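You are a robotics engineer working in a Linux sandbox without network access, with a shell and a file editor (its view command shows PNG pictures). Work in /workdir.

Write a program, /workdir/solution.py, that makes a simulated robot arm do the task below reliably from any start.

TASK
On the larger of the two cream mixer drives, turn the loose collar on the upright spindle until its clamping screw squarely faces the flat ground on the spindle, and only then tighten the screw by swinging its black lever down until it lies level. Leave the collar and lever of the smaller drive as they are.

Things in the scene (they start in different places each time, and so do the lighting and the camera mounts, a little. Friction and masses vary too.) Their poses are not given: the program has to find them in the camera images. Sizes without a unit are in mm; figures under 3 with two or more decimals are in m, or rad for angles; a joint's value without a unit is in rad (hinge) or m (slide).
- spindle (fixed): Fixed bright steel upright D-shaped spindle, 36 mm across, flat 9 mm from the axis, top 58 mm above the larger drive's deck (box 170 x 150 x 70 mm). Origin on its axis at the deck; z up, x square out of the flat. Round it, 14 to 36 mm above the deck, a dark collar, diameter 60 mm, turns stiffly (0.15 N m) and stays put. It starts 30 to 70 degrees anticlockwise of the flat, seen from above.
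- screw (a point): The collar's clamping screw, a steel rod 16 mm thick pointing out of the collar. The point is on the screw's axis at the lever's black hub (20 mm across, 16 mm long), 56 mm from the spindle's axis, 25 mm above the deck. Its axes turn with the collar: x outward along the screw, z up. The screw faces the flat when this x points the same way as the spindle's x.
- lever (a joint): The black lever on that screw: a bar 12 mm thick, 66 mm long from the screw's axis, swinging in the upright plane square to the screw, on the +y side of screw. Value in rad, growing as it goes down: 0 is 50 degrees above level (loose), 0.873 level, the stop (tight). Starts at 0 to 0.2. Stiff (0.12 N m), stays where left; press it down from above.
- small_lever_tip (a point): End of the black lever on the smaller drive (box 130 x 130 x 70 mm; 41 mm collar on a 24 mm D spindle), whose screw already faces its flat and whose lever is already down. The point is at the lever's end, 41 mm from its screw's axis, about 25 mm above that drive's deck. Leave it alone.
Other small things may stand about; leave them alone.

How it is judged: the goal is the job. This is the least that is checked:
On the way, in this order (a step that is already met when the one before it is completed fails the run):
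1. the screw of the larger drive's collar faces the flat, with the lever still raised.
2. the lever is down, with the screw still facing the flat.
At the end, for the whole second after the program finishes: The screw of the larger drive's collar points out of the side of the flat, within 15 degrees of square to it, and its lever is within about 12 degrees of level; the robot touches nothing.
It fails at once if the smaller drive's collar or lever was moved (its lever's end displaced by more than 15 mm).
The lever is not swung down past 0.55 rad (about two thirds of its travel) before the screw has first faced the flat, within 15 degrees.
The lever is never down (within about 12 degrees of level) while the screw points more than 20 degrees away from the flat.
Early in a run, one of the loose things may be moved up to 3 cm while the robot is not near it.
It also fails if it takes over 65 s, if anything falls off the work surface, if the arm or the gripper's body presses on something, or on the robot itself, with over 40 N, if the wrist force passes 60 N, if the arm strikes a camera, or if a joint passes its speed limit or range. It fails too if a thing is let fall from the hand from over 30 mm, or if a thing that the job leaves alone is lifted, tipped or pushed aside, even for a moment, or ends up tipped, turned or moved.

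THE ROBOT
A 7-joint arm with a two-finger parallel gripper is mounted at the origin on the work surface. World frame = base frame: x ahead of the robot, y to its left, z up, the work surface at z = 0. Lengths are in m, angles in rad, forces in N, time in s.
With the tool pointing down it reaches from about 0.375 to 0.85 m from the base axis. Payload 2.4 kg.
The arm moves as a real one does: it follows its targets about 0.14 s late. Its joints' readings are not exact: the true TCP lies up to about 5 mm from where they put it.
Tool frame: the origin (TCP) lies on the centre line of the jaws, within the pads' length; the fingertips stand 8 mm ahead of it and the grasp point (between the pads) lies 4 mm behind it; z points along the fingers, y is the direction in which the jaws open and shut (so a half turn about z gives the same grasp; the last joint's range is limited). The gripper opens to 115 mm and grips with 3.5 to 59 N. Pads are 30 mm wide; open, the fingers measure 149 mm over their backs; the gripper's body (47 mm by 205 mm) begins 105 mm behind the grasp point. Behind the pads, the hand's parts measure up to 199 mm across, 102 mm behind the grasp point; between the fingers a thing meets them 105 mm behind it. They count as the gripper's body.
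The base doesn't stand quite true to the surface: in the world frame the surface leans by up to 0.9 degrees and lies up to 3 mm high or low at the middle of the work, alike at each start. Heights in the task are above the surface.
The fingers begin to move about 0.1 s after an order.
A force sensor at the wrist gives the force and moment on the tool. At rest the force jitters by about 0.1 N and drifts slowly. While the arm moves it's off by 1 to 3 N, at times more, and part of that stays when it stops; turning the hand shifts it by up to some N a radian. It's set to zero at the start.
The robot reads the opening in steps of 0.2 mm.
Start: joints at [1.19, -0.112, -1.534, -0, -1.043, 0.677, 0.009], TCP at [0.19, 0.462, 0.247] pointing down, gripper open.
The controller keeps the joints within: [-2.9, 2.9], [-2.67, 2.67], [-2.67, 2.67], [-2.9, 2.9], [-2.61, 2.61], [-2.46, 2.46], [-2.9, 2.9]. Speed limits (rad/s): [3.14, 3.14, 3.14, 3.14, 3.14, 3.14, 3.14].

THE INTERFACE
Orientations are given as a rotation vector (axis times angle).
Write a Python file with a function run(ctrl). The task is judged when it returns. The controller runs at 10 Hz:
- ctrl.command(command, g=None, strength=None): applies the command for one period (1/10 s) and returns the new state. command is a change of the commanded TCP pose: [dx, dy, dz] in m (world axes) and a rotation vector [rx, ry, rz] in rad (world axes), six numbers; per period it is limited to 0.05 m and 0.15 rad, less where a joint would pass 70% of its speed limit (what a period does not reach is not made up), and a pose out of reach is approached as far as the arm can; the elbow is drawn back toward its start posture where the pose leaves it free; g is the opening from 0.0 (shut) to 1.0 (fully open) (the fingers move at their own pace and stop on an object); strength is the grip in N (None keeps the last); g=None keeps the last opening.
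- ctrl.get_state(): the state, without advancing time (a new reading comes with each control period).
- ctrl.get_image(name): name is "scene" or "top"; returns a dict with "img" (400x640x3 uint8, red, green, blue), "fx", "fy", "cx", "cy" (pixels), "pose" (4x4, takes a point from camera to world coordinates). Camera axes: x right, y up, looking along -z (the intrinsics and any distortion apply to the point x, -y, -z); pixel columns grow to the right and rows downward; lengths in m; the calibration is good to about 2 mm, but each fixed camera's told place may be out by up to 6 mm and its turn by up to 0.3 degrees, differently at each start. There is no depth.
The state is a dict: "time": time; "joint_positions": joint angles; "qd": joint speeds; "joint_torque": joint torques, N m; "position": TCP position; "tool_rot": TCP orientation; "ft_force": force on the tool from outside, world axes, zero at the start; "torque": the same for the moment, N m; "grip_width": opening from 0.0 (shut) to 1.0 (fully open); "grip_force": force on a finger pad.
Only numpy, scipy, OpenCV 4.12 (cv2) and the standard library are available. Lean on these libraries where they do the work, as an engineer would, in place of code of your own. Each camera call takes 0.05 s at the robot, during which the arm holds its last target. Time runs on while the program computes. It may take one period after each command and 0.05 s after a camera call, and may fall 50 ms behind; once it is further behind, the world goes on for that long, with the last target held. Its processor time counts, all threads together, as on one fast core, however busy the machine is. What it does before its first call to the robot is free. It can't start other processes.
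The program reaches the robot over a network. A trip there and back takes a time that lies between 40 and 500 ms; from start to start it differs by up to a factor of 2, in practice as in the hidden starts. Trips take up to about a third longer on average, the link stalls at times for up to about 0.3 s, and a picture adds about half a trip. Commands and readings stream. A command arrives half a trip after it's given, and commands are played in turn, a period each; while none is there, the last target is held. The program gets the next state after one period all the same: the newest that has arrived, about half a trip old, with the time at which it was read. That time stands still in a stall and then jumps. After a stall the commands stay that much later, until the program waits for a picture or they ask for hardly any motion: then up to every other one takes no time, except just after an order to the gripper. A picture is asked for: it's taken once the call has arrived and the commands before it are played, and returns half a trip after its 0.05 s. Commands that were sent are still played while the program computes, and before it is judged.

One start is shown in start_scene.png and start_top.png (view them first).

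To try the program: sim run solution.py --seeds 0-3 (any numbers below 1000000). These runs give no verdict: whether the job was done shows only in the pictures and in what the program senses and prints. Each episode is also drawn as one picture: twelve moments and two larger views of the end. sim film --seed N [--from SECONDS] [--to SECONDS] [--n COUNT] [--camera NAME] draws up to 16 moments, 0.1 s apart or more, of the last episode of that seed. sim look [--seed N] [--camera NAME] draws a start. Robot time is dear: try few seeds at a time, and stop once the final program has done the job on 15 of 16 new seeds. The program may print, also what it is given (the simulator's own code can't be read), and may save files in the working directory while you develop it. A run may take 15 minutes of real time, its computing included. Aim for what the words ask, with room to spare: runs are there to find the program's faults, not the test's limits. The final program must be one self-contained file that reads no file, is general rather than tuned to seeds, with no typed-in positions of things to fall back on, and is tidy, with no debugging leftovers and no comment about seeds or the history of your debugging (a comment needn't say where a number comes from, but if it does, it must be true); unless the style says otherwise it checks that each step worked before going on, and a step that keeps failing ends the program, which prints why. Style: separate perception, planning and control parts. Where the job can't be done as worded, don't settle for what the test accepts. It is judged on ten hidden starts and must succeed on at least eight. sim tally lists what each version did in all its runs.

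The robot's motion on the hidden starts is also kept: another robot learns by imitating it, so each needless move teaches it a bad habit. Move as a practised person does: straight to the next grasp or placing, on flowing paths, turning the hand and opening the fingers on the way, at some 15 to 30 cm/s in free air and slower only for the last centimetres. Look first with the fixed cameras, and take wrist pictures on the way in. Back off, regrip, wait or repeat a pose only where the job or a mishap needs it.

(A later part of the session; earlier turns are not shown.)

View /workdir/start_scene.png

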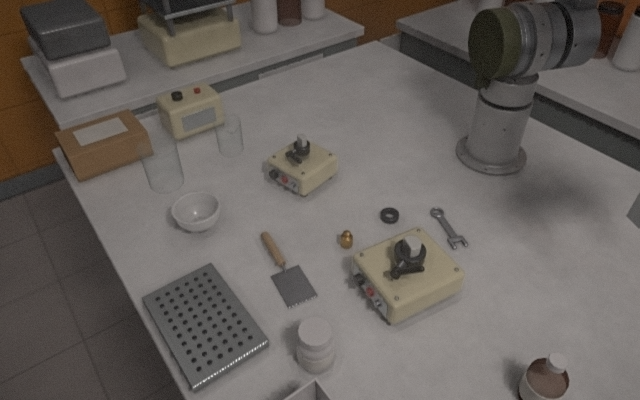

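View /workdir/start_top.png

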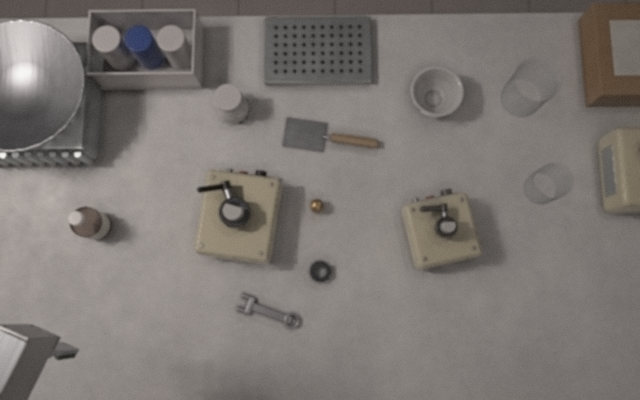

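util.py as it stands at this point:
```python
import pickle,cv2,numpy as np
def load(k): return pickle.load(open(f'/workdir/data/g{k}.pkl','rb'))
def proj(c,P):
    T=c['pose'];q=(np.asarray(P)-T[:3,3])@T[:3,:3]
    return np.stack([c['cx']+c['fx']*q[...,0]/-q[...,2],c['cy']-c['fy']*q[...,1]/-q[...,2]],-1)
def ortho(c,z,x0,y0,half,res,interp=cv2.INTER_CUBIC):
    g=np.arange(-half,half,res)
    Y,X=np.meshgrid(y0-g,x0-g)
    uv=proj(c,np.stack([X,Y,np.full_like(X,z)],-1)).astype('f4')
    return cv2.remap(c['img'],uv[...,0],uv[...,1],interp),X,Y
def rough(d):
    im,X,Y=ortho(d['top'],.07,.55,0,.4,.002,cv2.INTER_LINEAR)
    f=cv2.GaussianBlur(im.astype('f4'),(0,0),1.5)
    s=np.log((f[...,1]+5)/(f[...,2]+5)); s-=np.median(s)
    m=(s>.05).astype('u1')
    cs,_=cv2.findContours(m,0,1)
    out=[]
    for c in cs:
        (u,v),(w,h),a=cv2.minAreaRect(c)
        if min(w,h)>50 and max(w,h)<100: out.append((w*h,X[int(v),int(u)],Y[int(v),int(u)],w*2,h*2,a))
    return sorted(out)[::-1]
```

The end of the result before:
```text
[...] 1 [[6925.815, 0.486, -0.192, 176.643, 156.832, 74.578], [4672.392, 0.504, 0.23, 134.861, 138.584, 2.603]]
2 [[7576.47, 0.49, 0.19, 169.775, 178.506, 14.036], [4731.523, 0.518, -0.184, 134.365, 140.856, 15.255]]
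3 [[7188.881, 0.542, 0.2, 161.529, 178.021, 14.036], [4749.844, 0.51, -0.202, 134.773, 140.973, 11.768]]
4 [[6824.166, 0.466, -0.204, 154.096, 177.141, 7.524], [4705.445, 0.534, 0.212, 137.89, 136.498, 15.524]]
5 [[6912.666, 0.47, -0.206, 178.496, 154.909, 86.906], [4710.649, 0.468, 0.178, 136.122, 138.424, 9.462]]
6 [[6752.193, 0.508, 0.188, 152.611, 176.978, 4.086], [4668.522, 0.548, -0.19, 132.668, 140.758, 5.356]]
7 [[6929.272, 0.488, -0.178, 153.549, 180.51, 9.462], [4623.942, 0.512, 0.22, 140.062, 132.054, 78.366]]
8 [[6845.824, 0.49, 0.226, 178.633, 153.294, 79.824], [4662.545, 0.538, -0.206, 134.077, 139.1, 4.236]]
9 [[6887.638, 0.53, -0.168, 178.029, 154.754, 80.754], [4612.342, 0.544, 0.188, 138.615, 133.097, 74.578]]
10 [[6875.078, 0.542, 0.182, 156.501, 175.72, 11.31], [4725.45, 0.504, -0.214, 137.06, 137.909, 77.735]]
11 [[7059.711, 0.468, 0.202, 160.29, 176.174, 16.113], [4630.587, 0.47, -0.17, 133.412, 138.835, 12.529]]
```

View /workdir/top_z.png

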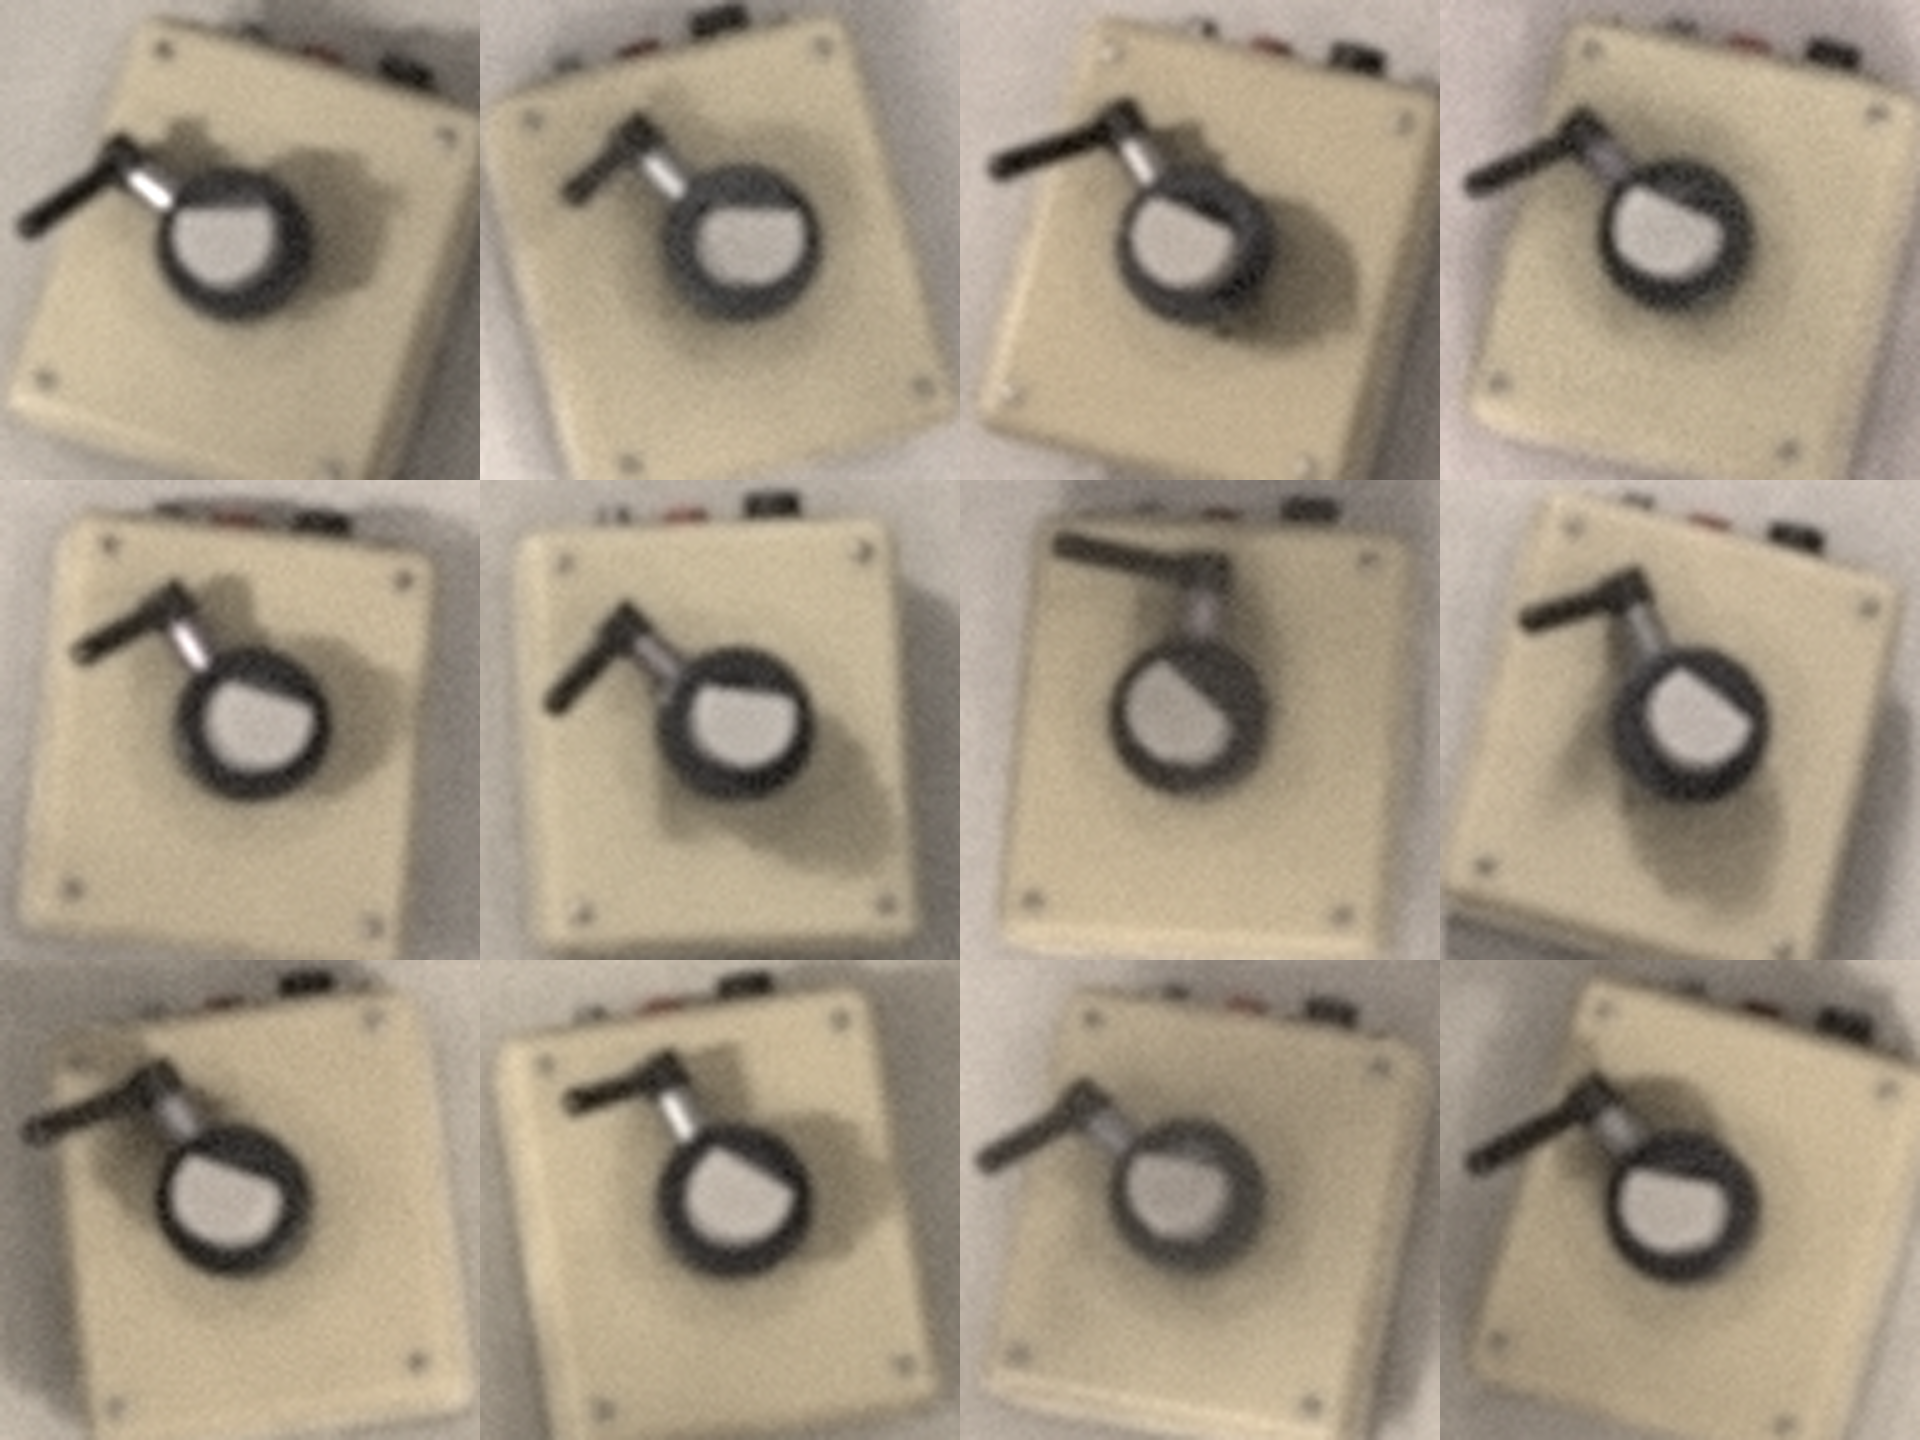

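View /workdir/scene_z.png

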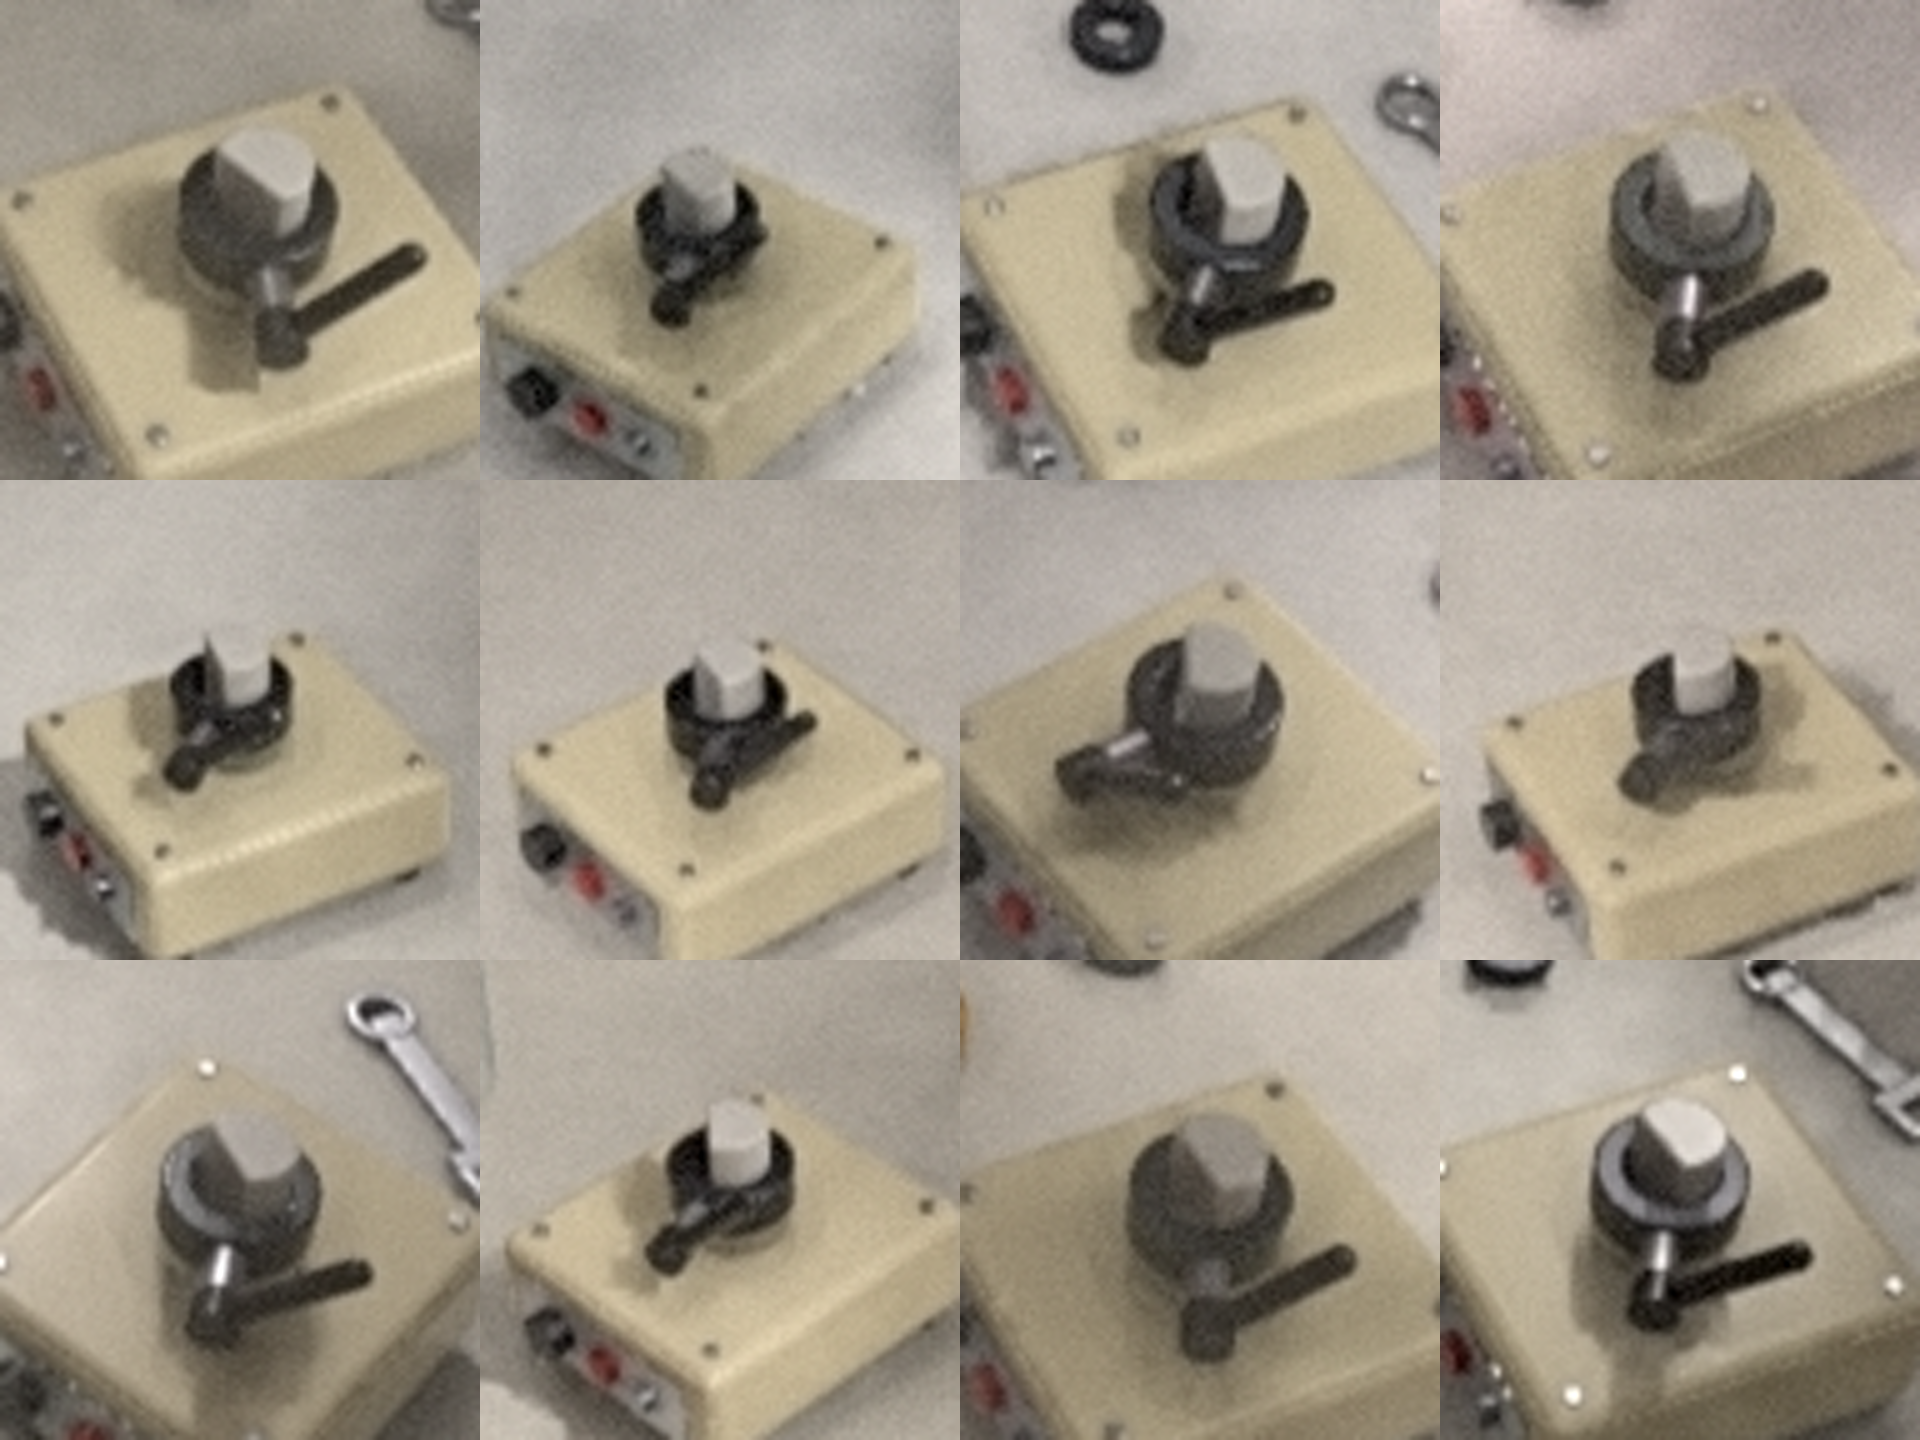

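```bash
cd /workdir; cat > perc.py <<'E'
import cv2
import numpy as np
from scipy.optimize import least_squares
from scipy.special import expit
from scipy.spatial.transform import Rotation

DECK_SIZE = (0.150, 0.170)
DECK_Z = 0.070
SPINDLE_R, FLAT_OFFSET, SPINDLE_TOP = 0.018, 0.009, 0.058
COLLAR_R, COLLAR_BOTTOM, COLLAR_TOP = 0.030, 0.014, 0.036
SCREW_R, SCREW_Z = 0.008, 0.025
HUB_OUT, HUB_R, HUB_LENGTH = 0.056, 0.010, 0.016
LEVER_R, LEVER_LENGTH, LEVER_LEVEL = 0.006, 0.066, 0.873
UP = np.array([0.0, 0.0, 1.0])

class Failure(Exception): pass

def heading(a):
    return np.array([np.cos(a), np.sin(a), 0.0])
def wrap(a, period=2*np.pi):
    return (a + period/2) % period - period/2

class View:
    def __init__(self, shot):
        self.rgb = shot["img"].astype(np.float32)
        self.grey = self.rgb.mean(axis=2)
        self.focal = np.array([shot["fx"], -shot["fy"]])
        self.centre = np.array([shot["cx"], shot["cy"]])
        self.rot, self.eye = shot["pose"][:3, :3], shot["pose"][:3, 3]
    def project(self, points):
        q = (points - self.eye) @ self.rot
        return self.centre + self.focal * q[..., :2] / -q[..., 2:]
    def sample(self, image, points):
        uv = self.project(points).astype(np.float32)
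        return cv2.remap(image, uv, None, cv2.INTER_LINEAR, borderMode=cv2.BORDER_REPLICATE)
    def rays(self, pixels):
        q = (pixels - self.centre) / self.focal
        d = np.c_[q, -np.ones(len(q))] @ self.rot.T
        return d / np.linalg.norm(d, axis=1, keepdims=True)
    def patch(self, point, radius):
        c = self.project(point)
        r = radius * self.focal[0] / np.linalg.norm(point - self.eye)
        v, u = np.mgrid[int(c[1]-r):int(c[1]+r)+2, int(c[0]-r):int(c[0]+r)+2]
        keep = (np.hypot(u-c[0], v-c[1]) < r) & (u>=0) & (v>=0) & (u<640) & (v<400)
        return np.c_[u[keep], v[keep]]

def plane_grid(centre, half, step):
    g = np.arange(-half, half + step/2, step)
    x, y = np.meshgrid(g, g, indexing="ij")
    return centre + np.dstack([x, y, np.zeros_like(x)])

def find_deck(top):
    step = 0.003
    grid = plane_grid(np.array([0.55, 0, DECK_Z]), 0.45, step)
    rgb = cv2.GaussianBlur(top.sample(top.rgb, grid), (0, 0), 1.0)
    cream = np.log((rgb[..., 1] + 5) / (rgb[..., 2] + 5))
    cream -= np.median(cream)
    best=[]
    for level in (0.04,0.06,0.08):
        for c in cv2.findContours((cream > level).astype(np.uint8), cv2.RETR_LIST, cv2.CHAIN_APPROX_SIMPLE)[0]:
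            (j, i), size, _ = cv2.minAreaRect(c)
            if cv2.contourArea(c) > 0.8*size[0]*size[1] > 0:
                best.append((np.abs(np.sort(size)*step - DECK_SIZE).max(), round(i), round(j)))
    err,i,j=min(best)
    return grid[i,j],err

def find_spindle(view, deck):
    step=0.002
    grid = plane_grid(deck + UP*0.05, 0.06, step)
    im = view.sample(view.grey, grid)
    r = np.linalg.norm(plane_grid(np.zeros(3), 0.028, step), axis=2)
    core, ring = r < 0.010, (r > 0.021) & (r < 0.027)
    k = (core/core.sum() - ring/ring.sum()).astype(np.float32)
    score = cv2.matchTemplate(np.log(im+5), k, cv2.TM_CCORR)
    i, j = np.unravel_index(score.argmax(), score.shape)
    p = grid[i+len(k)//2, j+len(k)//2]
    return np.array([p[0],p[1],DECK_Z])

def covers(view, rays, base, flat, screw, lever, soft):
    """Share of each pixel taken by each part."""
    eye = view.eye - base
    slope = rays[:, :2] / rays[:, 2:]
    at = lambda z: eye[:2] + (z - eye[2]) * slope
    ss = (slope**2).sum(1)
    def upright(z0,z1):
        z = np.clip(eye[2] - slope @ eye[:2] / ss, z0, z1)
        return at(z[:,None])
    n = heading(flat)[:2]
    def d_shape(p): return np.maximum(np.hypot(*p.T) - SPINDLE_R, p @ n - FLAT_OFFSET)
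    def rod(a, b, r):
        e = b - a; w = a - eye
        de, dw = rays @ e, rays @ w
        t = np.clip((de*dw - e@w) / (e@e - de*de), 0, 1)
        d2 = w@w + 2*t*(e@w) + t*t*(e@e) - (dw + t*de)**2
        return np.sqrt(np.maximum(d2,0)) - r
    out = heading(screw); hub = HUB_OUT*out + SCREW_Z*UP
    rise = LEVER_LEVEL - lever
    along = np.cos(rise)*heading(screw+np.pi/2) + np.sin(rise)*UP
    parts = [
      np.minimum(rod(hub, hub+along*LEVER_LENGTH, LEVER_R), rod(hub-0.001*out, hub+0.001*out, HUB_R)),
      d_shape(at(SPINDLE_TOP)),
      np.min([d_shape(at(z)) for z in np.linspace(COLLAR_TOP, SPINDLE_TOP, 4)],axis=0),
      np.hypot(*at(COLLAR_TOP).T) - COLLAR_R,
      rod(SCREW_Z*UP+out*(COLLAR_R+.004), hub, SCREW_R),
      np.hypot(*upright(COLLAR_BOTTOM, COLLAR_TOP).T) - COLLAR_R]
    cum = expit(-np.minimum.accumulate(parts) / soft)
    return np.diff(cum, axis=0, prepend=0, append=1).T
E
cat > t1.py <<'E'
from perc import *
from util import load
import time
def fit(view,x0,free,dbg=None):
    base=np.array([x0[0],x0[1],DECK_Z])
    px=view.patch(base+UP*.035+heading(x0[3]+.6)*.025,.075)
    rays=view.rays(px); 
    W=covers(view,rays,base,*x0[2:5],.003)
    keep=W[:,-1]<.9; px=px[keep]; rays=rays[keep]
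    g=view.grey[px[:,1],px[:,0]]; g=g/np.percentile(g,90)
    q=(px-px.mean(0))/30
    def model(x):
        W=covers(view,rays,np.array([x[0],x[1],DECK_Z]),*x[2:6])
        A=np.c_[W,W[:,-1:]*np.c_[q,q**2,q[:,0]*q[:,1]]]
        c=np.linalg.solve(A.T@A+1e-3*np.eye(A.shape[1]),A.T@g)
        return A@c,c
    r=least_squares(lambda x:model(x)[0]-g,x0,x_scale=[.001,.001,.05,.02,.05,.0003],loss='soft_l1',f_scale=.05,ftol=1e-3,max_nfev=20)
    m,c=model(r.x)
    u,v=np.round(view.project(base+UP*.03)).astype(int)
    a=np.zeros((400,640));b=a.copy();a[px[:,1],px[:,0]]=g;b[px[:,1],px[:,0]]=m
    im=np.hstack([z[v-42:v+38,u-48:u+42] for z in (a,b)])
    return r.x,np.std(m-g),c,cv2.resize(np.clip(im*220,0,255).astype('u1'),None,fx=3.5,fy=3.5,interpolation=cv2.INTER_CUBIC)
I={'top':[],'scene':[]}
for k in range(12):
    d=load(k);t=time.time();top=View(d['top']);sc=View(d['scene'])
    deck,err=find_deck(top); b=find_spindle(top,deck)
    A=np.radians(np.arange(0,360,4.))
    hub=b+np.array([heading(a)*HUB_OUT for a in A])+UP*SCREW_Z
    side=np.array([heading(a+np.pi/2)*.72+UP*.69 for a in A])
    pts=hub[:,None]+side[:,None]*np.linspace(0,.06,10)[:,None]
    s=A[top.sample(top.grey,pts).mean(1).argmin()]
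    x,e,c,im=fit(top,[b[0],b[1],s-.87,s,.1,.0012],0);I['top'].append(im)
    t=time.time()-t
    x2,e2,c2,im=fit(sc,x,0);I['scene'].append(im)
    print(k,'%.3f %.2fs'%(err,t),np.round((x[:2]-deck[:2])*1e3),np.round(np.degrees(wrap(x[2:5])),1),round(x[5]*1e3,2),round(e,3),'| scene',np.round((x2[:2]-x[:2])*1e3,1),np.round(np.degrees(wrap(x2[2:5])),1),round(x2[5]*1e3,2),round(e2,3))
for n,L in I.items(): cv2.imwrite(n+'_f.png',np.vstack([np.hstack(L[i*3:i*3+3]) for i in range(4)]))
E
OMP_NUM_THREADS=1 python3 t1.py
```

View /workdir/top_f.png

View /workdir/scene_f.png

```text
0 0.029 0.09s [ 2. -3.] [ 3.5 43.  -3.5] 1.84 0.145 | scene [-7.3  3. ] [  2.8  50.7 -10.6] 251.32 0.127
1 0.001 0.09s [-3. -2.] [-1.  43.9 -1.8] 0.98 0.074 | scene [10.6 -1.3] [ 7.  41.6 -0.4] 1.03 0.096
2 0.006 0.06s [-0.  3.] [-25.7  34.1  -0.7] 1.32 0.112 | scene [-7.4  2.8] [-25.1  28.7   3.7] 1.06 0.118
3 0.006 0.09s [1. 3.] [-26.2  43.7  -3.2] 1.05 0.068 | scene [-3.9 -1.3] [-21.   40.1   1.6] 1.0 0.103
4 0.004 0.07s [ 1. -3.] [-19.3  32.8   1.4] 1.17 0.092 | scene [ 0.3 -8. ] [-33.3  30.    6. ] 1.06 0.099
5 0.007 0.05s [-0. -1.] [-8.2 48.4  3. ] 1.05 0.071 | scene [-0.   4.3] [-8.5 47.5  9.5] 1.03 0.1
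6 0.003 0.07s [2. 4.] [-43.6  -3.8   1.8] 1.12 0.071 | scene [ 2.3 -2.3] [-44.1  -5.3   8.1] 0.81 0.073
7 0.005 0.07s [ 2. -2.] [-32.8  30.5   1.7] 1.11 0.077 | scene [-5.5  2.2] [-30.1  29.3   1.3] 0.76 0.064
8 0.005 0.06s [-1.  1.] [-16.9  37.4   3.2] 1.16 0.087 | scene [5.7 1.1] [-17.   30.9   7.6] 0.89 0.114
9 0.006 0.07s [-0. -3.] [-30.9  28.3  -1.1] 1.14 0.089 | scene [-8.5 -0.1] [-31.2  25.8   3.6] 0.8 0.089
10 0.013 0.07s [1. 5.] [-14.3  48.7  -3.3] 1.03 0.064 | scene [3.7 2.8] [-8.5 43.   1. ] 0.76 0.067
11 0.006 0.05s [-2. -0.] [-11.3  42.1   2.3] 1.15 0.082 | scene [ 5.5 -4.8] [-9.8 34.8  9.3] 0.92 0.124
```

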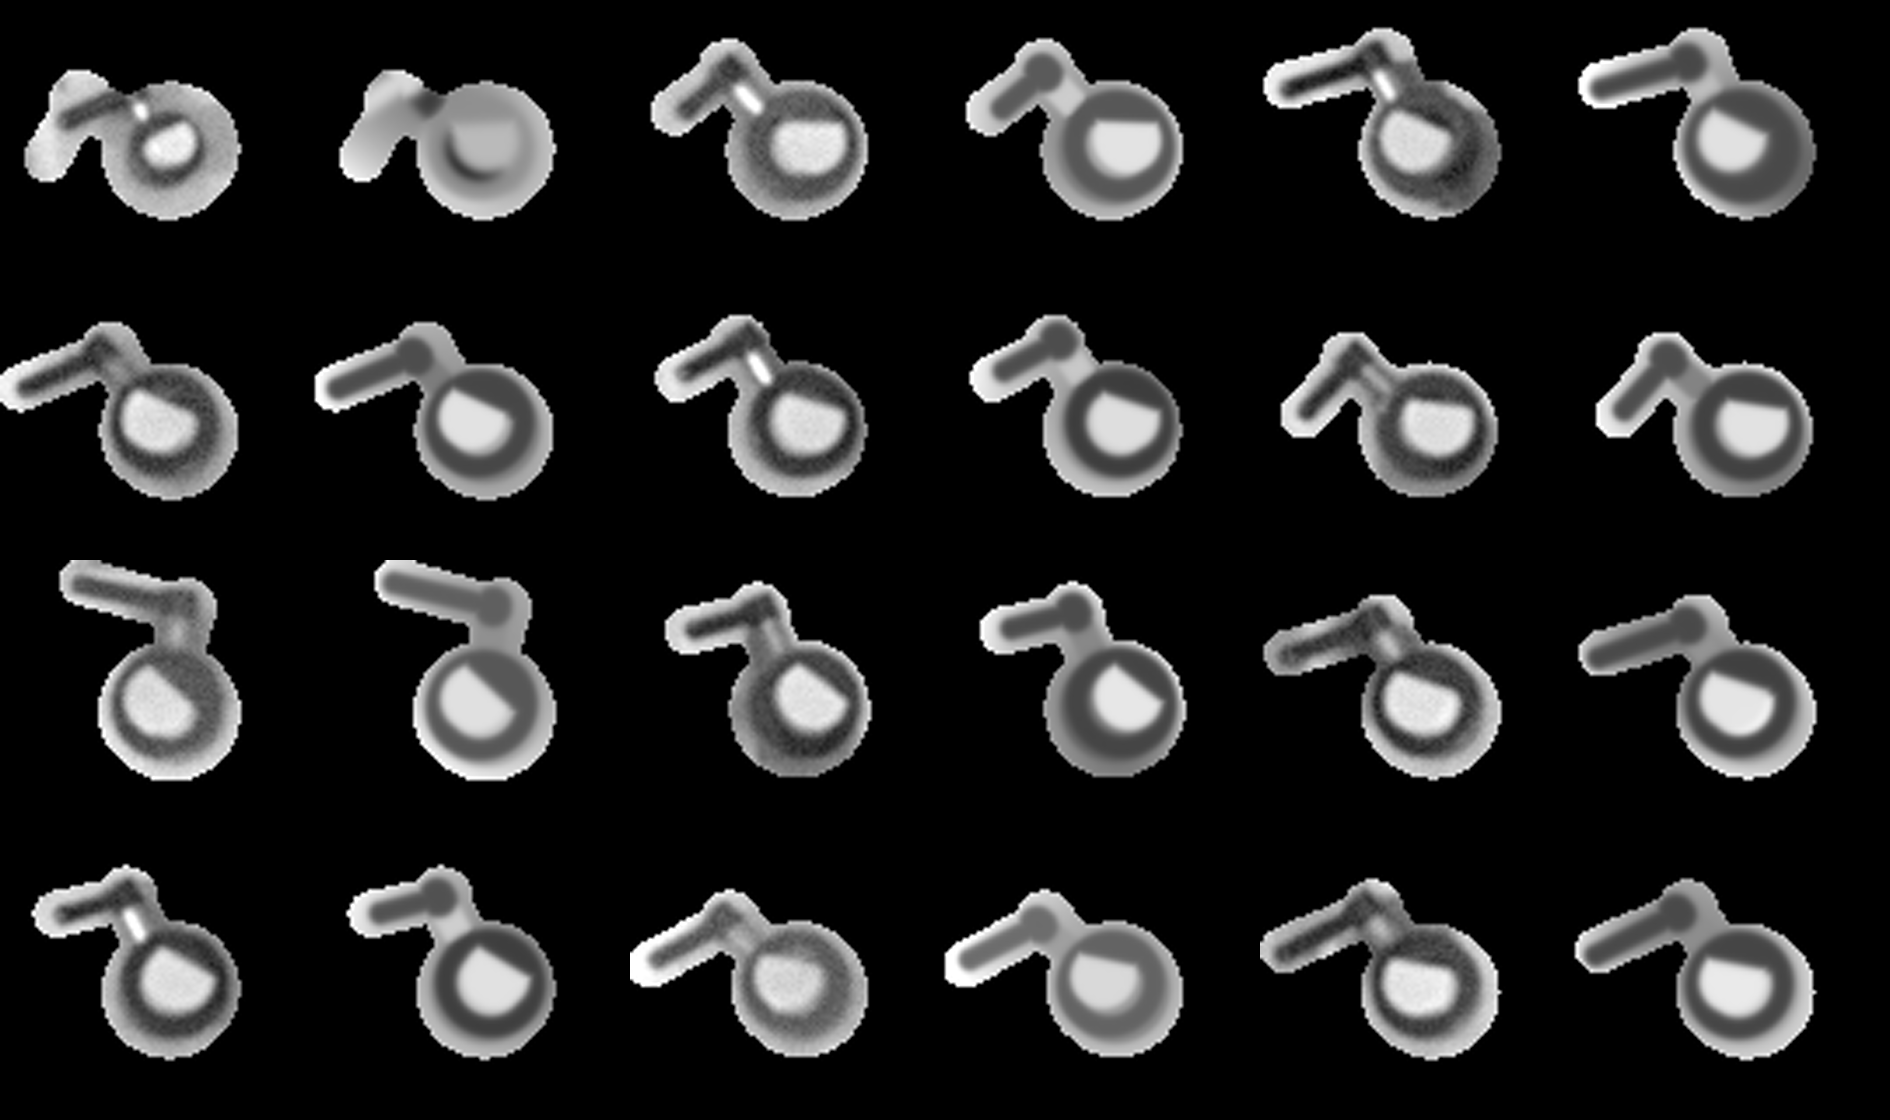

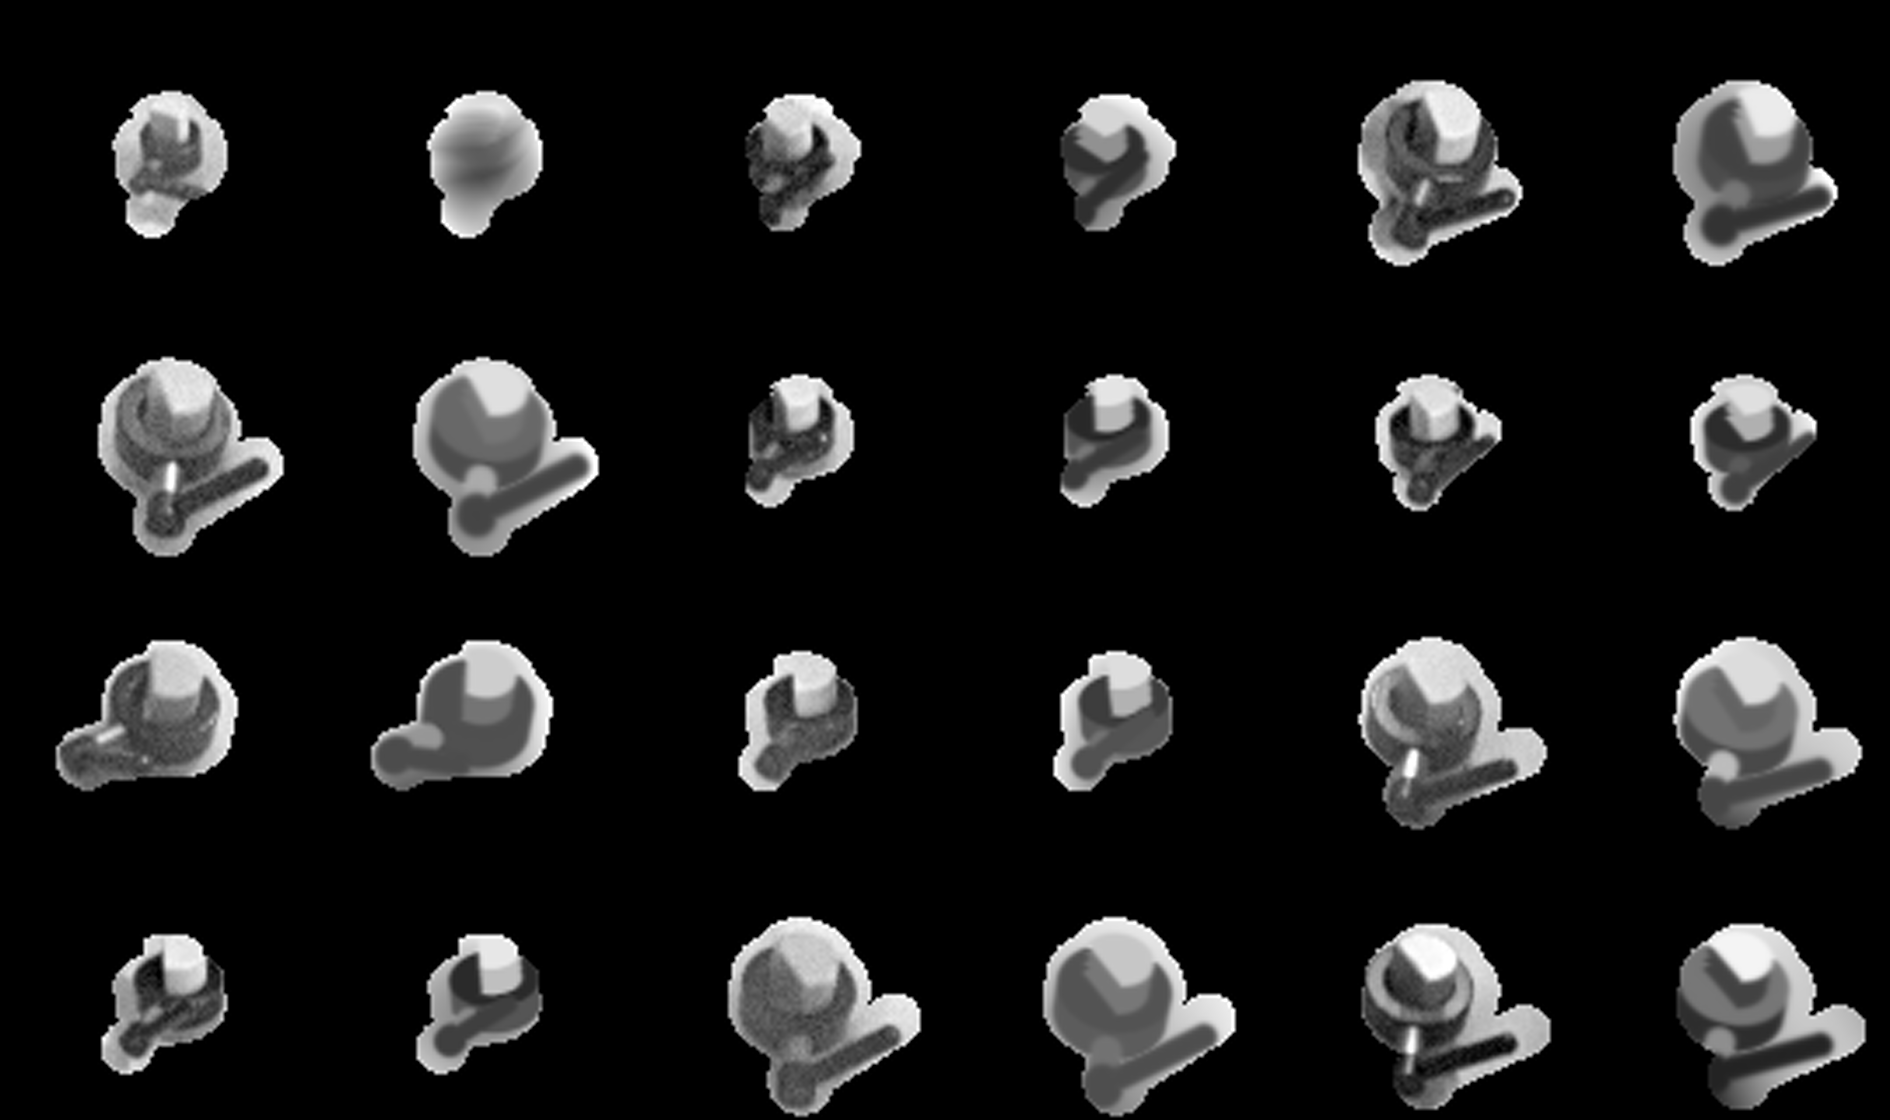

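```bash
cd /workdir; cat > t2.py <<'E'
from perc import *
import util
from util import load
def cov(view, rays, base, flat, screw, lever, soft, G):
    LL,LR,HO,LO,HR=G
    eye = view.eye - base
    slope = rays[:, :2] / rays[:, 2:]
    at = lambda z: eye[:2] + (z - eye[2]) * slope
    ss = (slope**2).sum(1)
    def upright(z0,z1):
        z = np.clip(eye[2] - slope @ eye[:2] / ss, z0, z1)
        return at(z[:,None])
    n = heading(flat)[:2]
    def d_shape(p): return np.maximum(np.hypot(*p.T) - SPINDLE_R, p @ n - FLAT_OFFSET)
    def rod(a, b, r):
        e = b - a; w = a - eye
        de, dw = rays @ e, rays @ w
        t = np.clip((de*dw - e@w) / (e@e - de*de), 0, 1)
        d2 = w@w + 2*t*(e@w) + t*t*(e@e) - (dw + t*de)**2
        return np.sqrt(np.maximum(d2,0)) - r
    out = heading(screw); hub = LO*out + SCREW_Z*UP
    side=heading(screw+np.pi/2)
    rise = LEVER_LEVEL - lever
    along = np.cos(rise)*side + np.sin(rise)*UP
    def cyl(a,b,r):
        # hull of the end rims
        t=np.linspace(0,2*np.pi,12,endpoint=False)
        c=(a+b)/2; v=c-eye; dist=np.linalg.norm(v); v/=dist
        e1=out-(out@v)*v; s=np.linalg.norm(e1); e1/=s; e2=np.cross(v,e1)
        N=np.cos(t)[:,None]*e1+np.sin(t)[:,None]*e2
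        k=N@out
        return np.max((rays*dist)@N.T-np.abs(k)*np.linalg.norm(b-a)/2-r*np.sqrt(np.maximum(1-k*k,0)),axis=1)
    z=SCREW_Z*UP
    parts = [
      np.minimum(rod(hub, hub+along*LL, LR), cyl(z+out*(HO-.008),z+out*(HO+.008),HR)),
      d_shape(at(SPINDLE_TOP)),
      np.min([d_shape(at(z)) for z in np.linspace(COLLAR_TOP, SPINDLE_TOP, 6)],axis=0),
      np.hypot(*at(COLLAR_TOP).T) - COLLAR_R,
      cyl(z+out*.03,z+out*.05,.003),
      cyl(z+out*.03,z+out*.05,SCREW_R),
      np.hypot(*upright(COLLAR_BOTTOM, COLLAR_TOP).T) - COLLAR_R]
    cum = expit(-np.minimum.accumulate(parts) / soft)
    return np.diff(cum, axis=0, prepend=0, append=1).T
G0=[.062,.006,.056,.056,.010]
def setup(view,x0):
    base=np.array([x0[0],x0[1],DECK_Z])
    px=view.patch(base+UP*.035+heading(x0[3]+.6)*.025,.085)
    rays=view.rays(px); 
    W=cov(view,rays,base,*x0[2:5],.003,G0)
    keep=W[:,-1]<.92; px=px[keep]; rays=rays[keep]
    g=view.grey[px[:,1],px[:,0]]; g=g/np.percentile(g,90)
    q=(px-px.mean(0))/25
    B=np.stack([q[:,0]**i*q[:,1]**j for i in range(5) for j in range(5-i)],1)[:,1:]
    def model(x,G):
        W=cov(view,rays,np.array([x[0],x[1],DECK_Z]),*x[2:6],G)
        A=np.c_[W,W[:,-1:]*B]
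        c=np.linalg.solve(A.T@A+1e-2*np.eye(A.shape[1]),A.T@g)
        return A@c-g
    def pic(x,G):
        u,v=np.round(view.project(base+UP*.03)).astype(int)
        a=np.zeros((400,640));b=a.copy();a[px[:,1],px[:,0]]=g;b[px[:,1],px[:,0]]=.5+2*model(x,G)
        im=np.hstack([z[v-42:v+38,u-48:u+42] for z in (a,b)])
        return cv2.resize(np.clip(im*220,0,255).astype('u1'),None,fx=3.5,fy=3.5,interpolation=cv2.INTER_CUBIC)
    return model,pic
XS=[.001,.001,.05,.02,.05,.0003]
def fit(view,x):
    for _ in range(2):
        m,p=setup(view,x)
        x=least_squares(m,x,args=(G0,),x_scale=XS,loss='soft_l1',f_scale=.05,ftol=1e-4).x
    return x,m,p
I={'top':[],'scene':[]}
for k in range(12):
    d=load(k);top=View(d['top']);sc=View(d['scene'])
    deck=np.r_[util.rough(d)[0][1:3],DECK_Z]; b=find_spindle(top,deck)
    A=np.radians(np.arange(0,360,4.))
    hub=b+np.array([heading(a)*HUB_OUT for a in A])+UP*SCREW_Z
    side=np.array([heading(a+np.pi/2)*.72+UP*.69 for a in A])
    pts=hub[:,None]+side[:,None]*np.linspace(0,.06,10)[:,None]
    s=A[top.sample(top.grey,pts).mean(1).argmin()]
    x,m,p=fit(top,np.array([b[0],b[1],s-.87,s,.1,.0012]));I['top'].append(p(x,G0))
    x2,m2,p2=fit(sc,x);I['scene'].append(p2(x2,G0))
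    def f(z):
        a=z[:6];b=np.r_[z[6:8],z[2:5],z[8]]
        return np.r_[m(a,z[9:]),m2(b,z[9:])]
    z=least_squares(f,np.r_[x,x2[:2],x2[5],G0],x_scale=XS+[.001,.001,.0003]+[.001]*5,loss='soft_l1',f_scale=.05,ftol=1e-4).x
    D=lambda a:np.round(np.degrees(wrap(a)),1)
    print(k,'y%.2f'%x[1],D(x[2:5]),'| scene',np.round((x2[:2]-x[:2])*1e3,1),D(x2[2:5]-x[2:5]),'joint',D(z[2:5]-x[2:5]),np.round(z[9:]*1e3,1))
for n,L in I.items(): cv2.imwrite(n+'_f.png',np.vstack([np.hstack(L[i*3:i*3+3]) for i in range(4)]))
E
OMP_NUM_THREADS=1 python3 t2.py
```

View /workdir/top_f.png

```text
0 y0.19 [ 2.9 56.3 -2.2] | scene [-5.  -3.4] [-0.2 -3.7  5. ] joint [ 0.1 -2.   5.5] [59.3  5.2 55.5 56.   8.5]
1 y-0.20 [-0.3 45.5 -1.6] | scene [ 9.4 -2.9] [ 2.5 -2.7  2.3] joint [-0.1 -1.2  3.4] [59.7  5.  55.3 55.7  9.2]
2 y0.19 [-25.2  34.7  -1.1] | scene [-7.5  1.6] [-1.1 -3.8  5.2] joint [-0.  -2.   5.7] [59.8  5.2 55.9 55.5  8.5]
3 y0.20 [-26.4  43.4  -2.3] | scene [-4.6 -1.7] [ 4.1 -1.6  3.9] joint [ 1.  -0.9  4.8] [58.6  5.3 56.6 56.1  8.9]
4 y-0.21 [-19.3  33.8   2.2] | scene [-0.2 -9. ] [-14.   -2.9   4.2] joint [-1.3 -1.   3.2] [60.1  5.1 55.2 56.   9.4]
5 y-0.21 [-7.7 48.7  5.7] | scene [-0.6  3.7] [-2.2 -1.2  2.4] joint [ 0.  -0.6  2.7] [60.4  5.1 55.2 55.7  8.9]
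6 y0.19 [-43.6  -4.2   4.6] | scene [ 2.1 -2.6] [ 1.1 -0.1  3.3] joint [ 0.3 -1.3  5.7] [60.5  5.1 56.  55.8  8.8]
7 y-0.18 [-32.7  30.5   4.6] | scene [-6.1  1.7] [ 2.  -0.3 -2.5] joint [-1.3 -0.5  1.3] [62.   5.1 55.2 55.6  9.6]
8 y0.23 [-16.9  37.1   3.7] | scene [5.7 0.9] [-0.2 -2.9  3.7] joint [-0.  -2.4  4.9] [61.2  5.4 57.1 55.6  6.9]
9 y-0.17 [-30.8  29.6  -0.9] | scene [-8.5 -0.7] [ 3.  -3.1  3.6] joint [ 1.4 -2.   2.7] [62.8  4.8 55.2 55.3  8.8]
10 y0.18 [-14.3  48.5  -2.1] | scene [3.1 2.2] [ 4.3 -2.6  3.1] joint [ 2.7 -1.5  4. ] [59.7  5.4 55.8 55.3  9. ]
11 y0.20 [-10.9  41.    4.5] | scene [ 5.3 -4.8] [-0.1 -2.   4.8] joint [-0.2 -1.2  5.6] [59.4  5.2 57.2 56.2  7.6]
```

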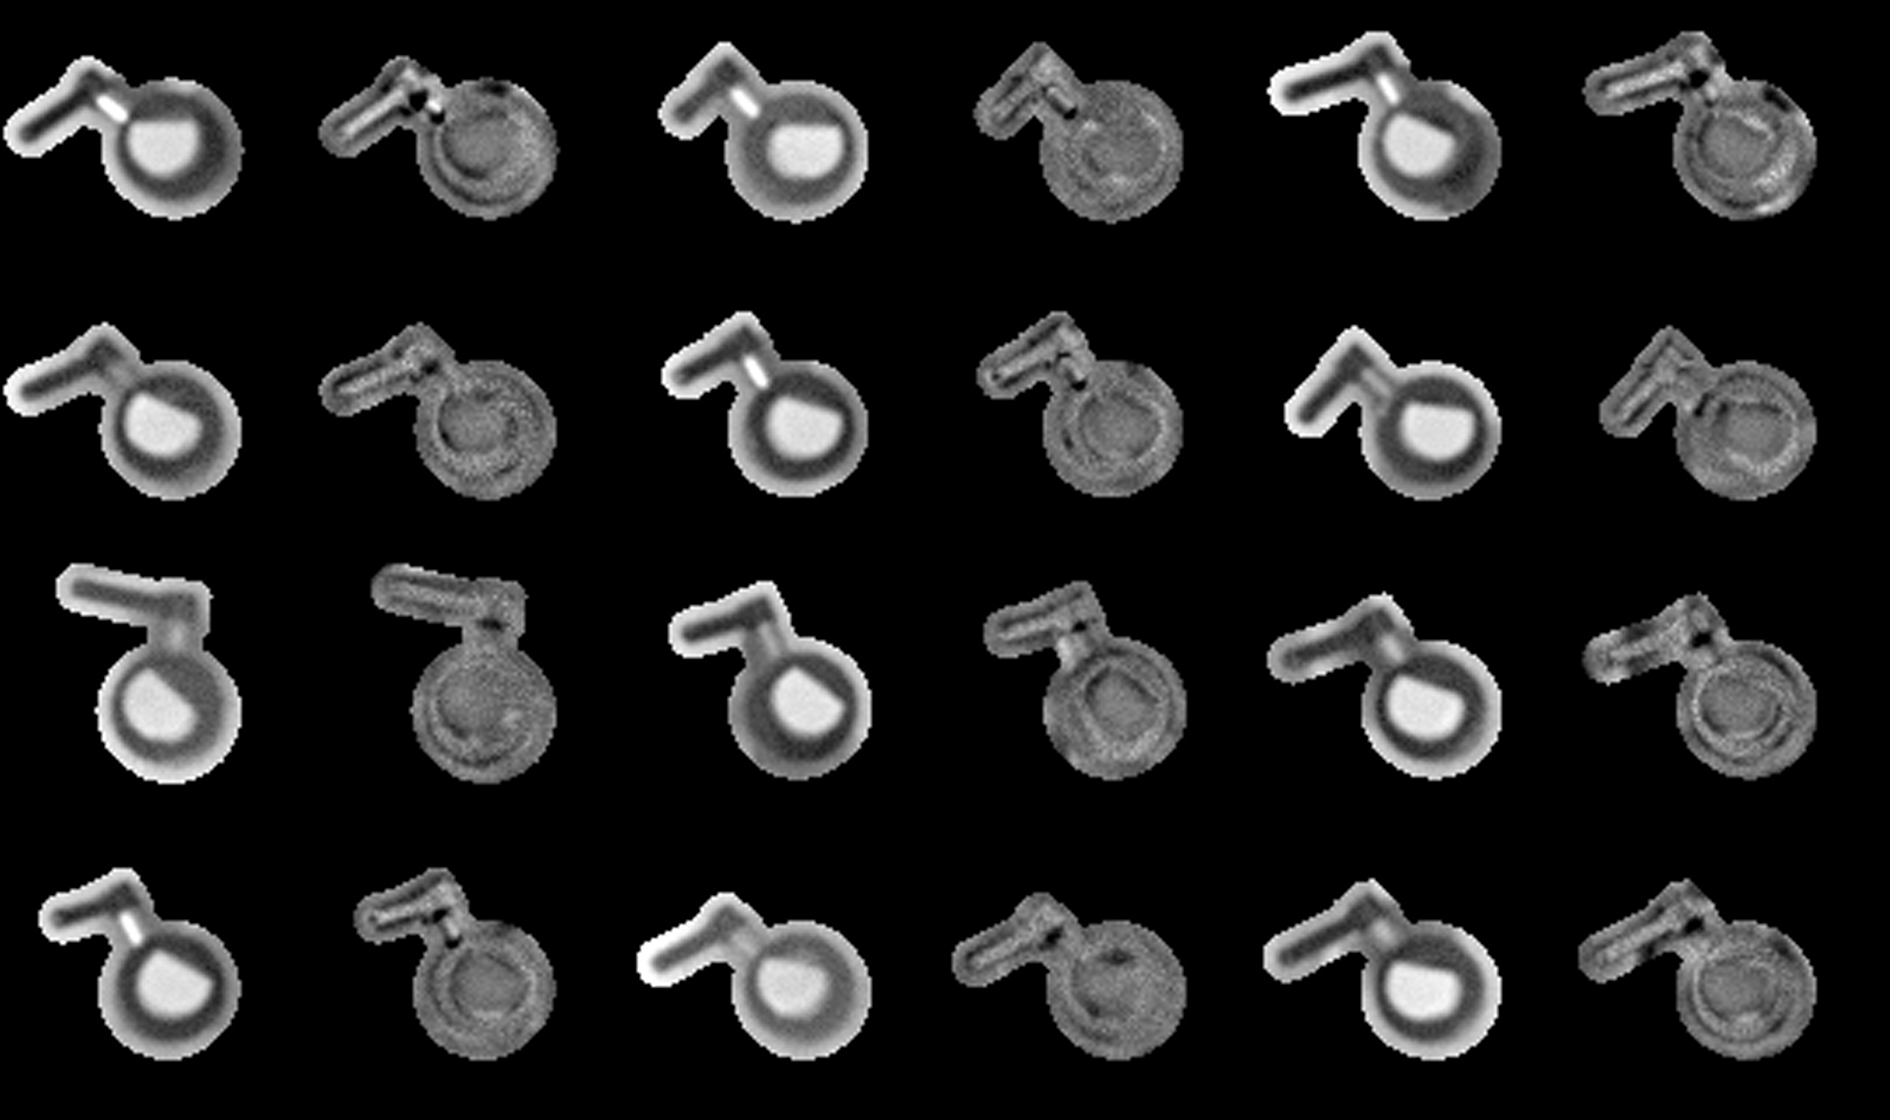

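```bash
cd /workdir; sed -i 's/G0=\[.062/G0=[.060/; s/g=g\/np.percentile(g,90)/g=(g\/np.percentile(g,90))**2.2/' t2.py; OMP_NUM_THREADS=1 python3 t2.py
```

```text
0 y0.19 [ 2.7 55.7 -0.7] | scene [-5.1 -4.2] [-0.5 -2.3  4.4] joint [-0.4 -0.8  3.5] [58.8  5.6 56.7 56.8  8.2]
1 y-0.20 [-0.1 45.4 -0.3] | scene [ 9.2 -4.2] [ 2.  -1.9  2.5] joint [0.  0.3 1.5] [58.1  5.6 55.2 56.5 11.3]
2 y0.19 [-25.1  34.4   1.3] | scene [-7.9  0.8] [-0.6 -2.2  3.4] joint [ 0.  -1.4  3.1] [59.5  5.7 56.4 56.   9. ]
3 y0.20 [-26.4  42.3   0.6] | scene [-4.5 -2. ] [ 4.2 -0.2  1.6] joint [1.1 0.1 1.7] [58.7  5.8 56.8 56.6  9.5]
4 y-0.21 [-18.9  33.    4.9] | scene [ -0.2 -10.2] [-14.4  -1.9   0.1] joint [-0.4 -0.2  0.3] [60.3  5.7 55.1 56.  10.5]
5 y-0.21 [-6.9 48.6  7.9] | scene [-1.  3.] [-1.7 -0.3  0.6] joint [-0.3 -0.5  0.9] [59.8  5.8 55.3 55.4  9.6]
6 y0.19 [-43.7  -5.3   9.6] | scene [ 1.9 -2.8] [  3.1   0.7 -10.5] joint [ 0.4 -0.2 -1.1] [61.4  5.6 56.5 55.8  9.2]
7 y-0.18 [-32.7  30.1   7. ] | scene [-6.5  1. ] [-0.8  0.  -6.6] joint [-0.2 -0.1  0.1] [60.2  5.7 55.5 55.6 10.1]
8 y0.23 [-17.5  36.3   6.2] | scene [5.5 0.5] [ 0.8 -1.4  2.1] joint [ 0.2 -1.5  2.3] [61.1  5.7 56.9 56.   7.8]
9 y-0.17 [-30.3  29.1   0.7] | scene [-8.4 -1.7] [ 1.  -2.3  1. ] joint [ 0.8 -0.3 -0.6] [63.2  5.4 56.2 56.1  9.1]
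10 y0.19 [-14.2  47.6   0.3] | scene [3.  1.7] [ 4.3 -0.7  1.3] joint [ 2.8 -0.7  1.5] [59.9  5.8 56.4 55.7  9.4]
11 y0.20 [-11.1  39.7   8.6] | scene [ 5.1 -5.2] [ 0.8 -0.3  1.8] joint [ 0.1 -0.   1.5] [59.8  5.7 57.6 56.7  8.2]
```

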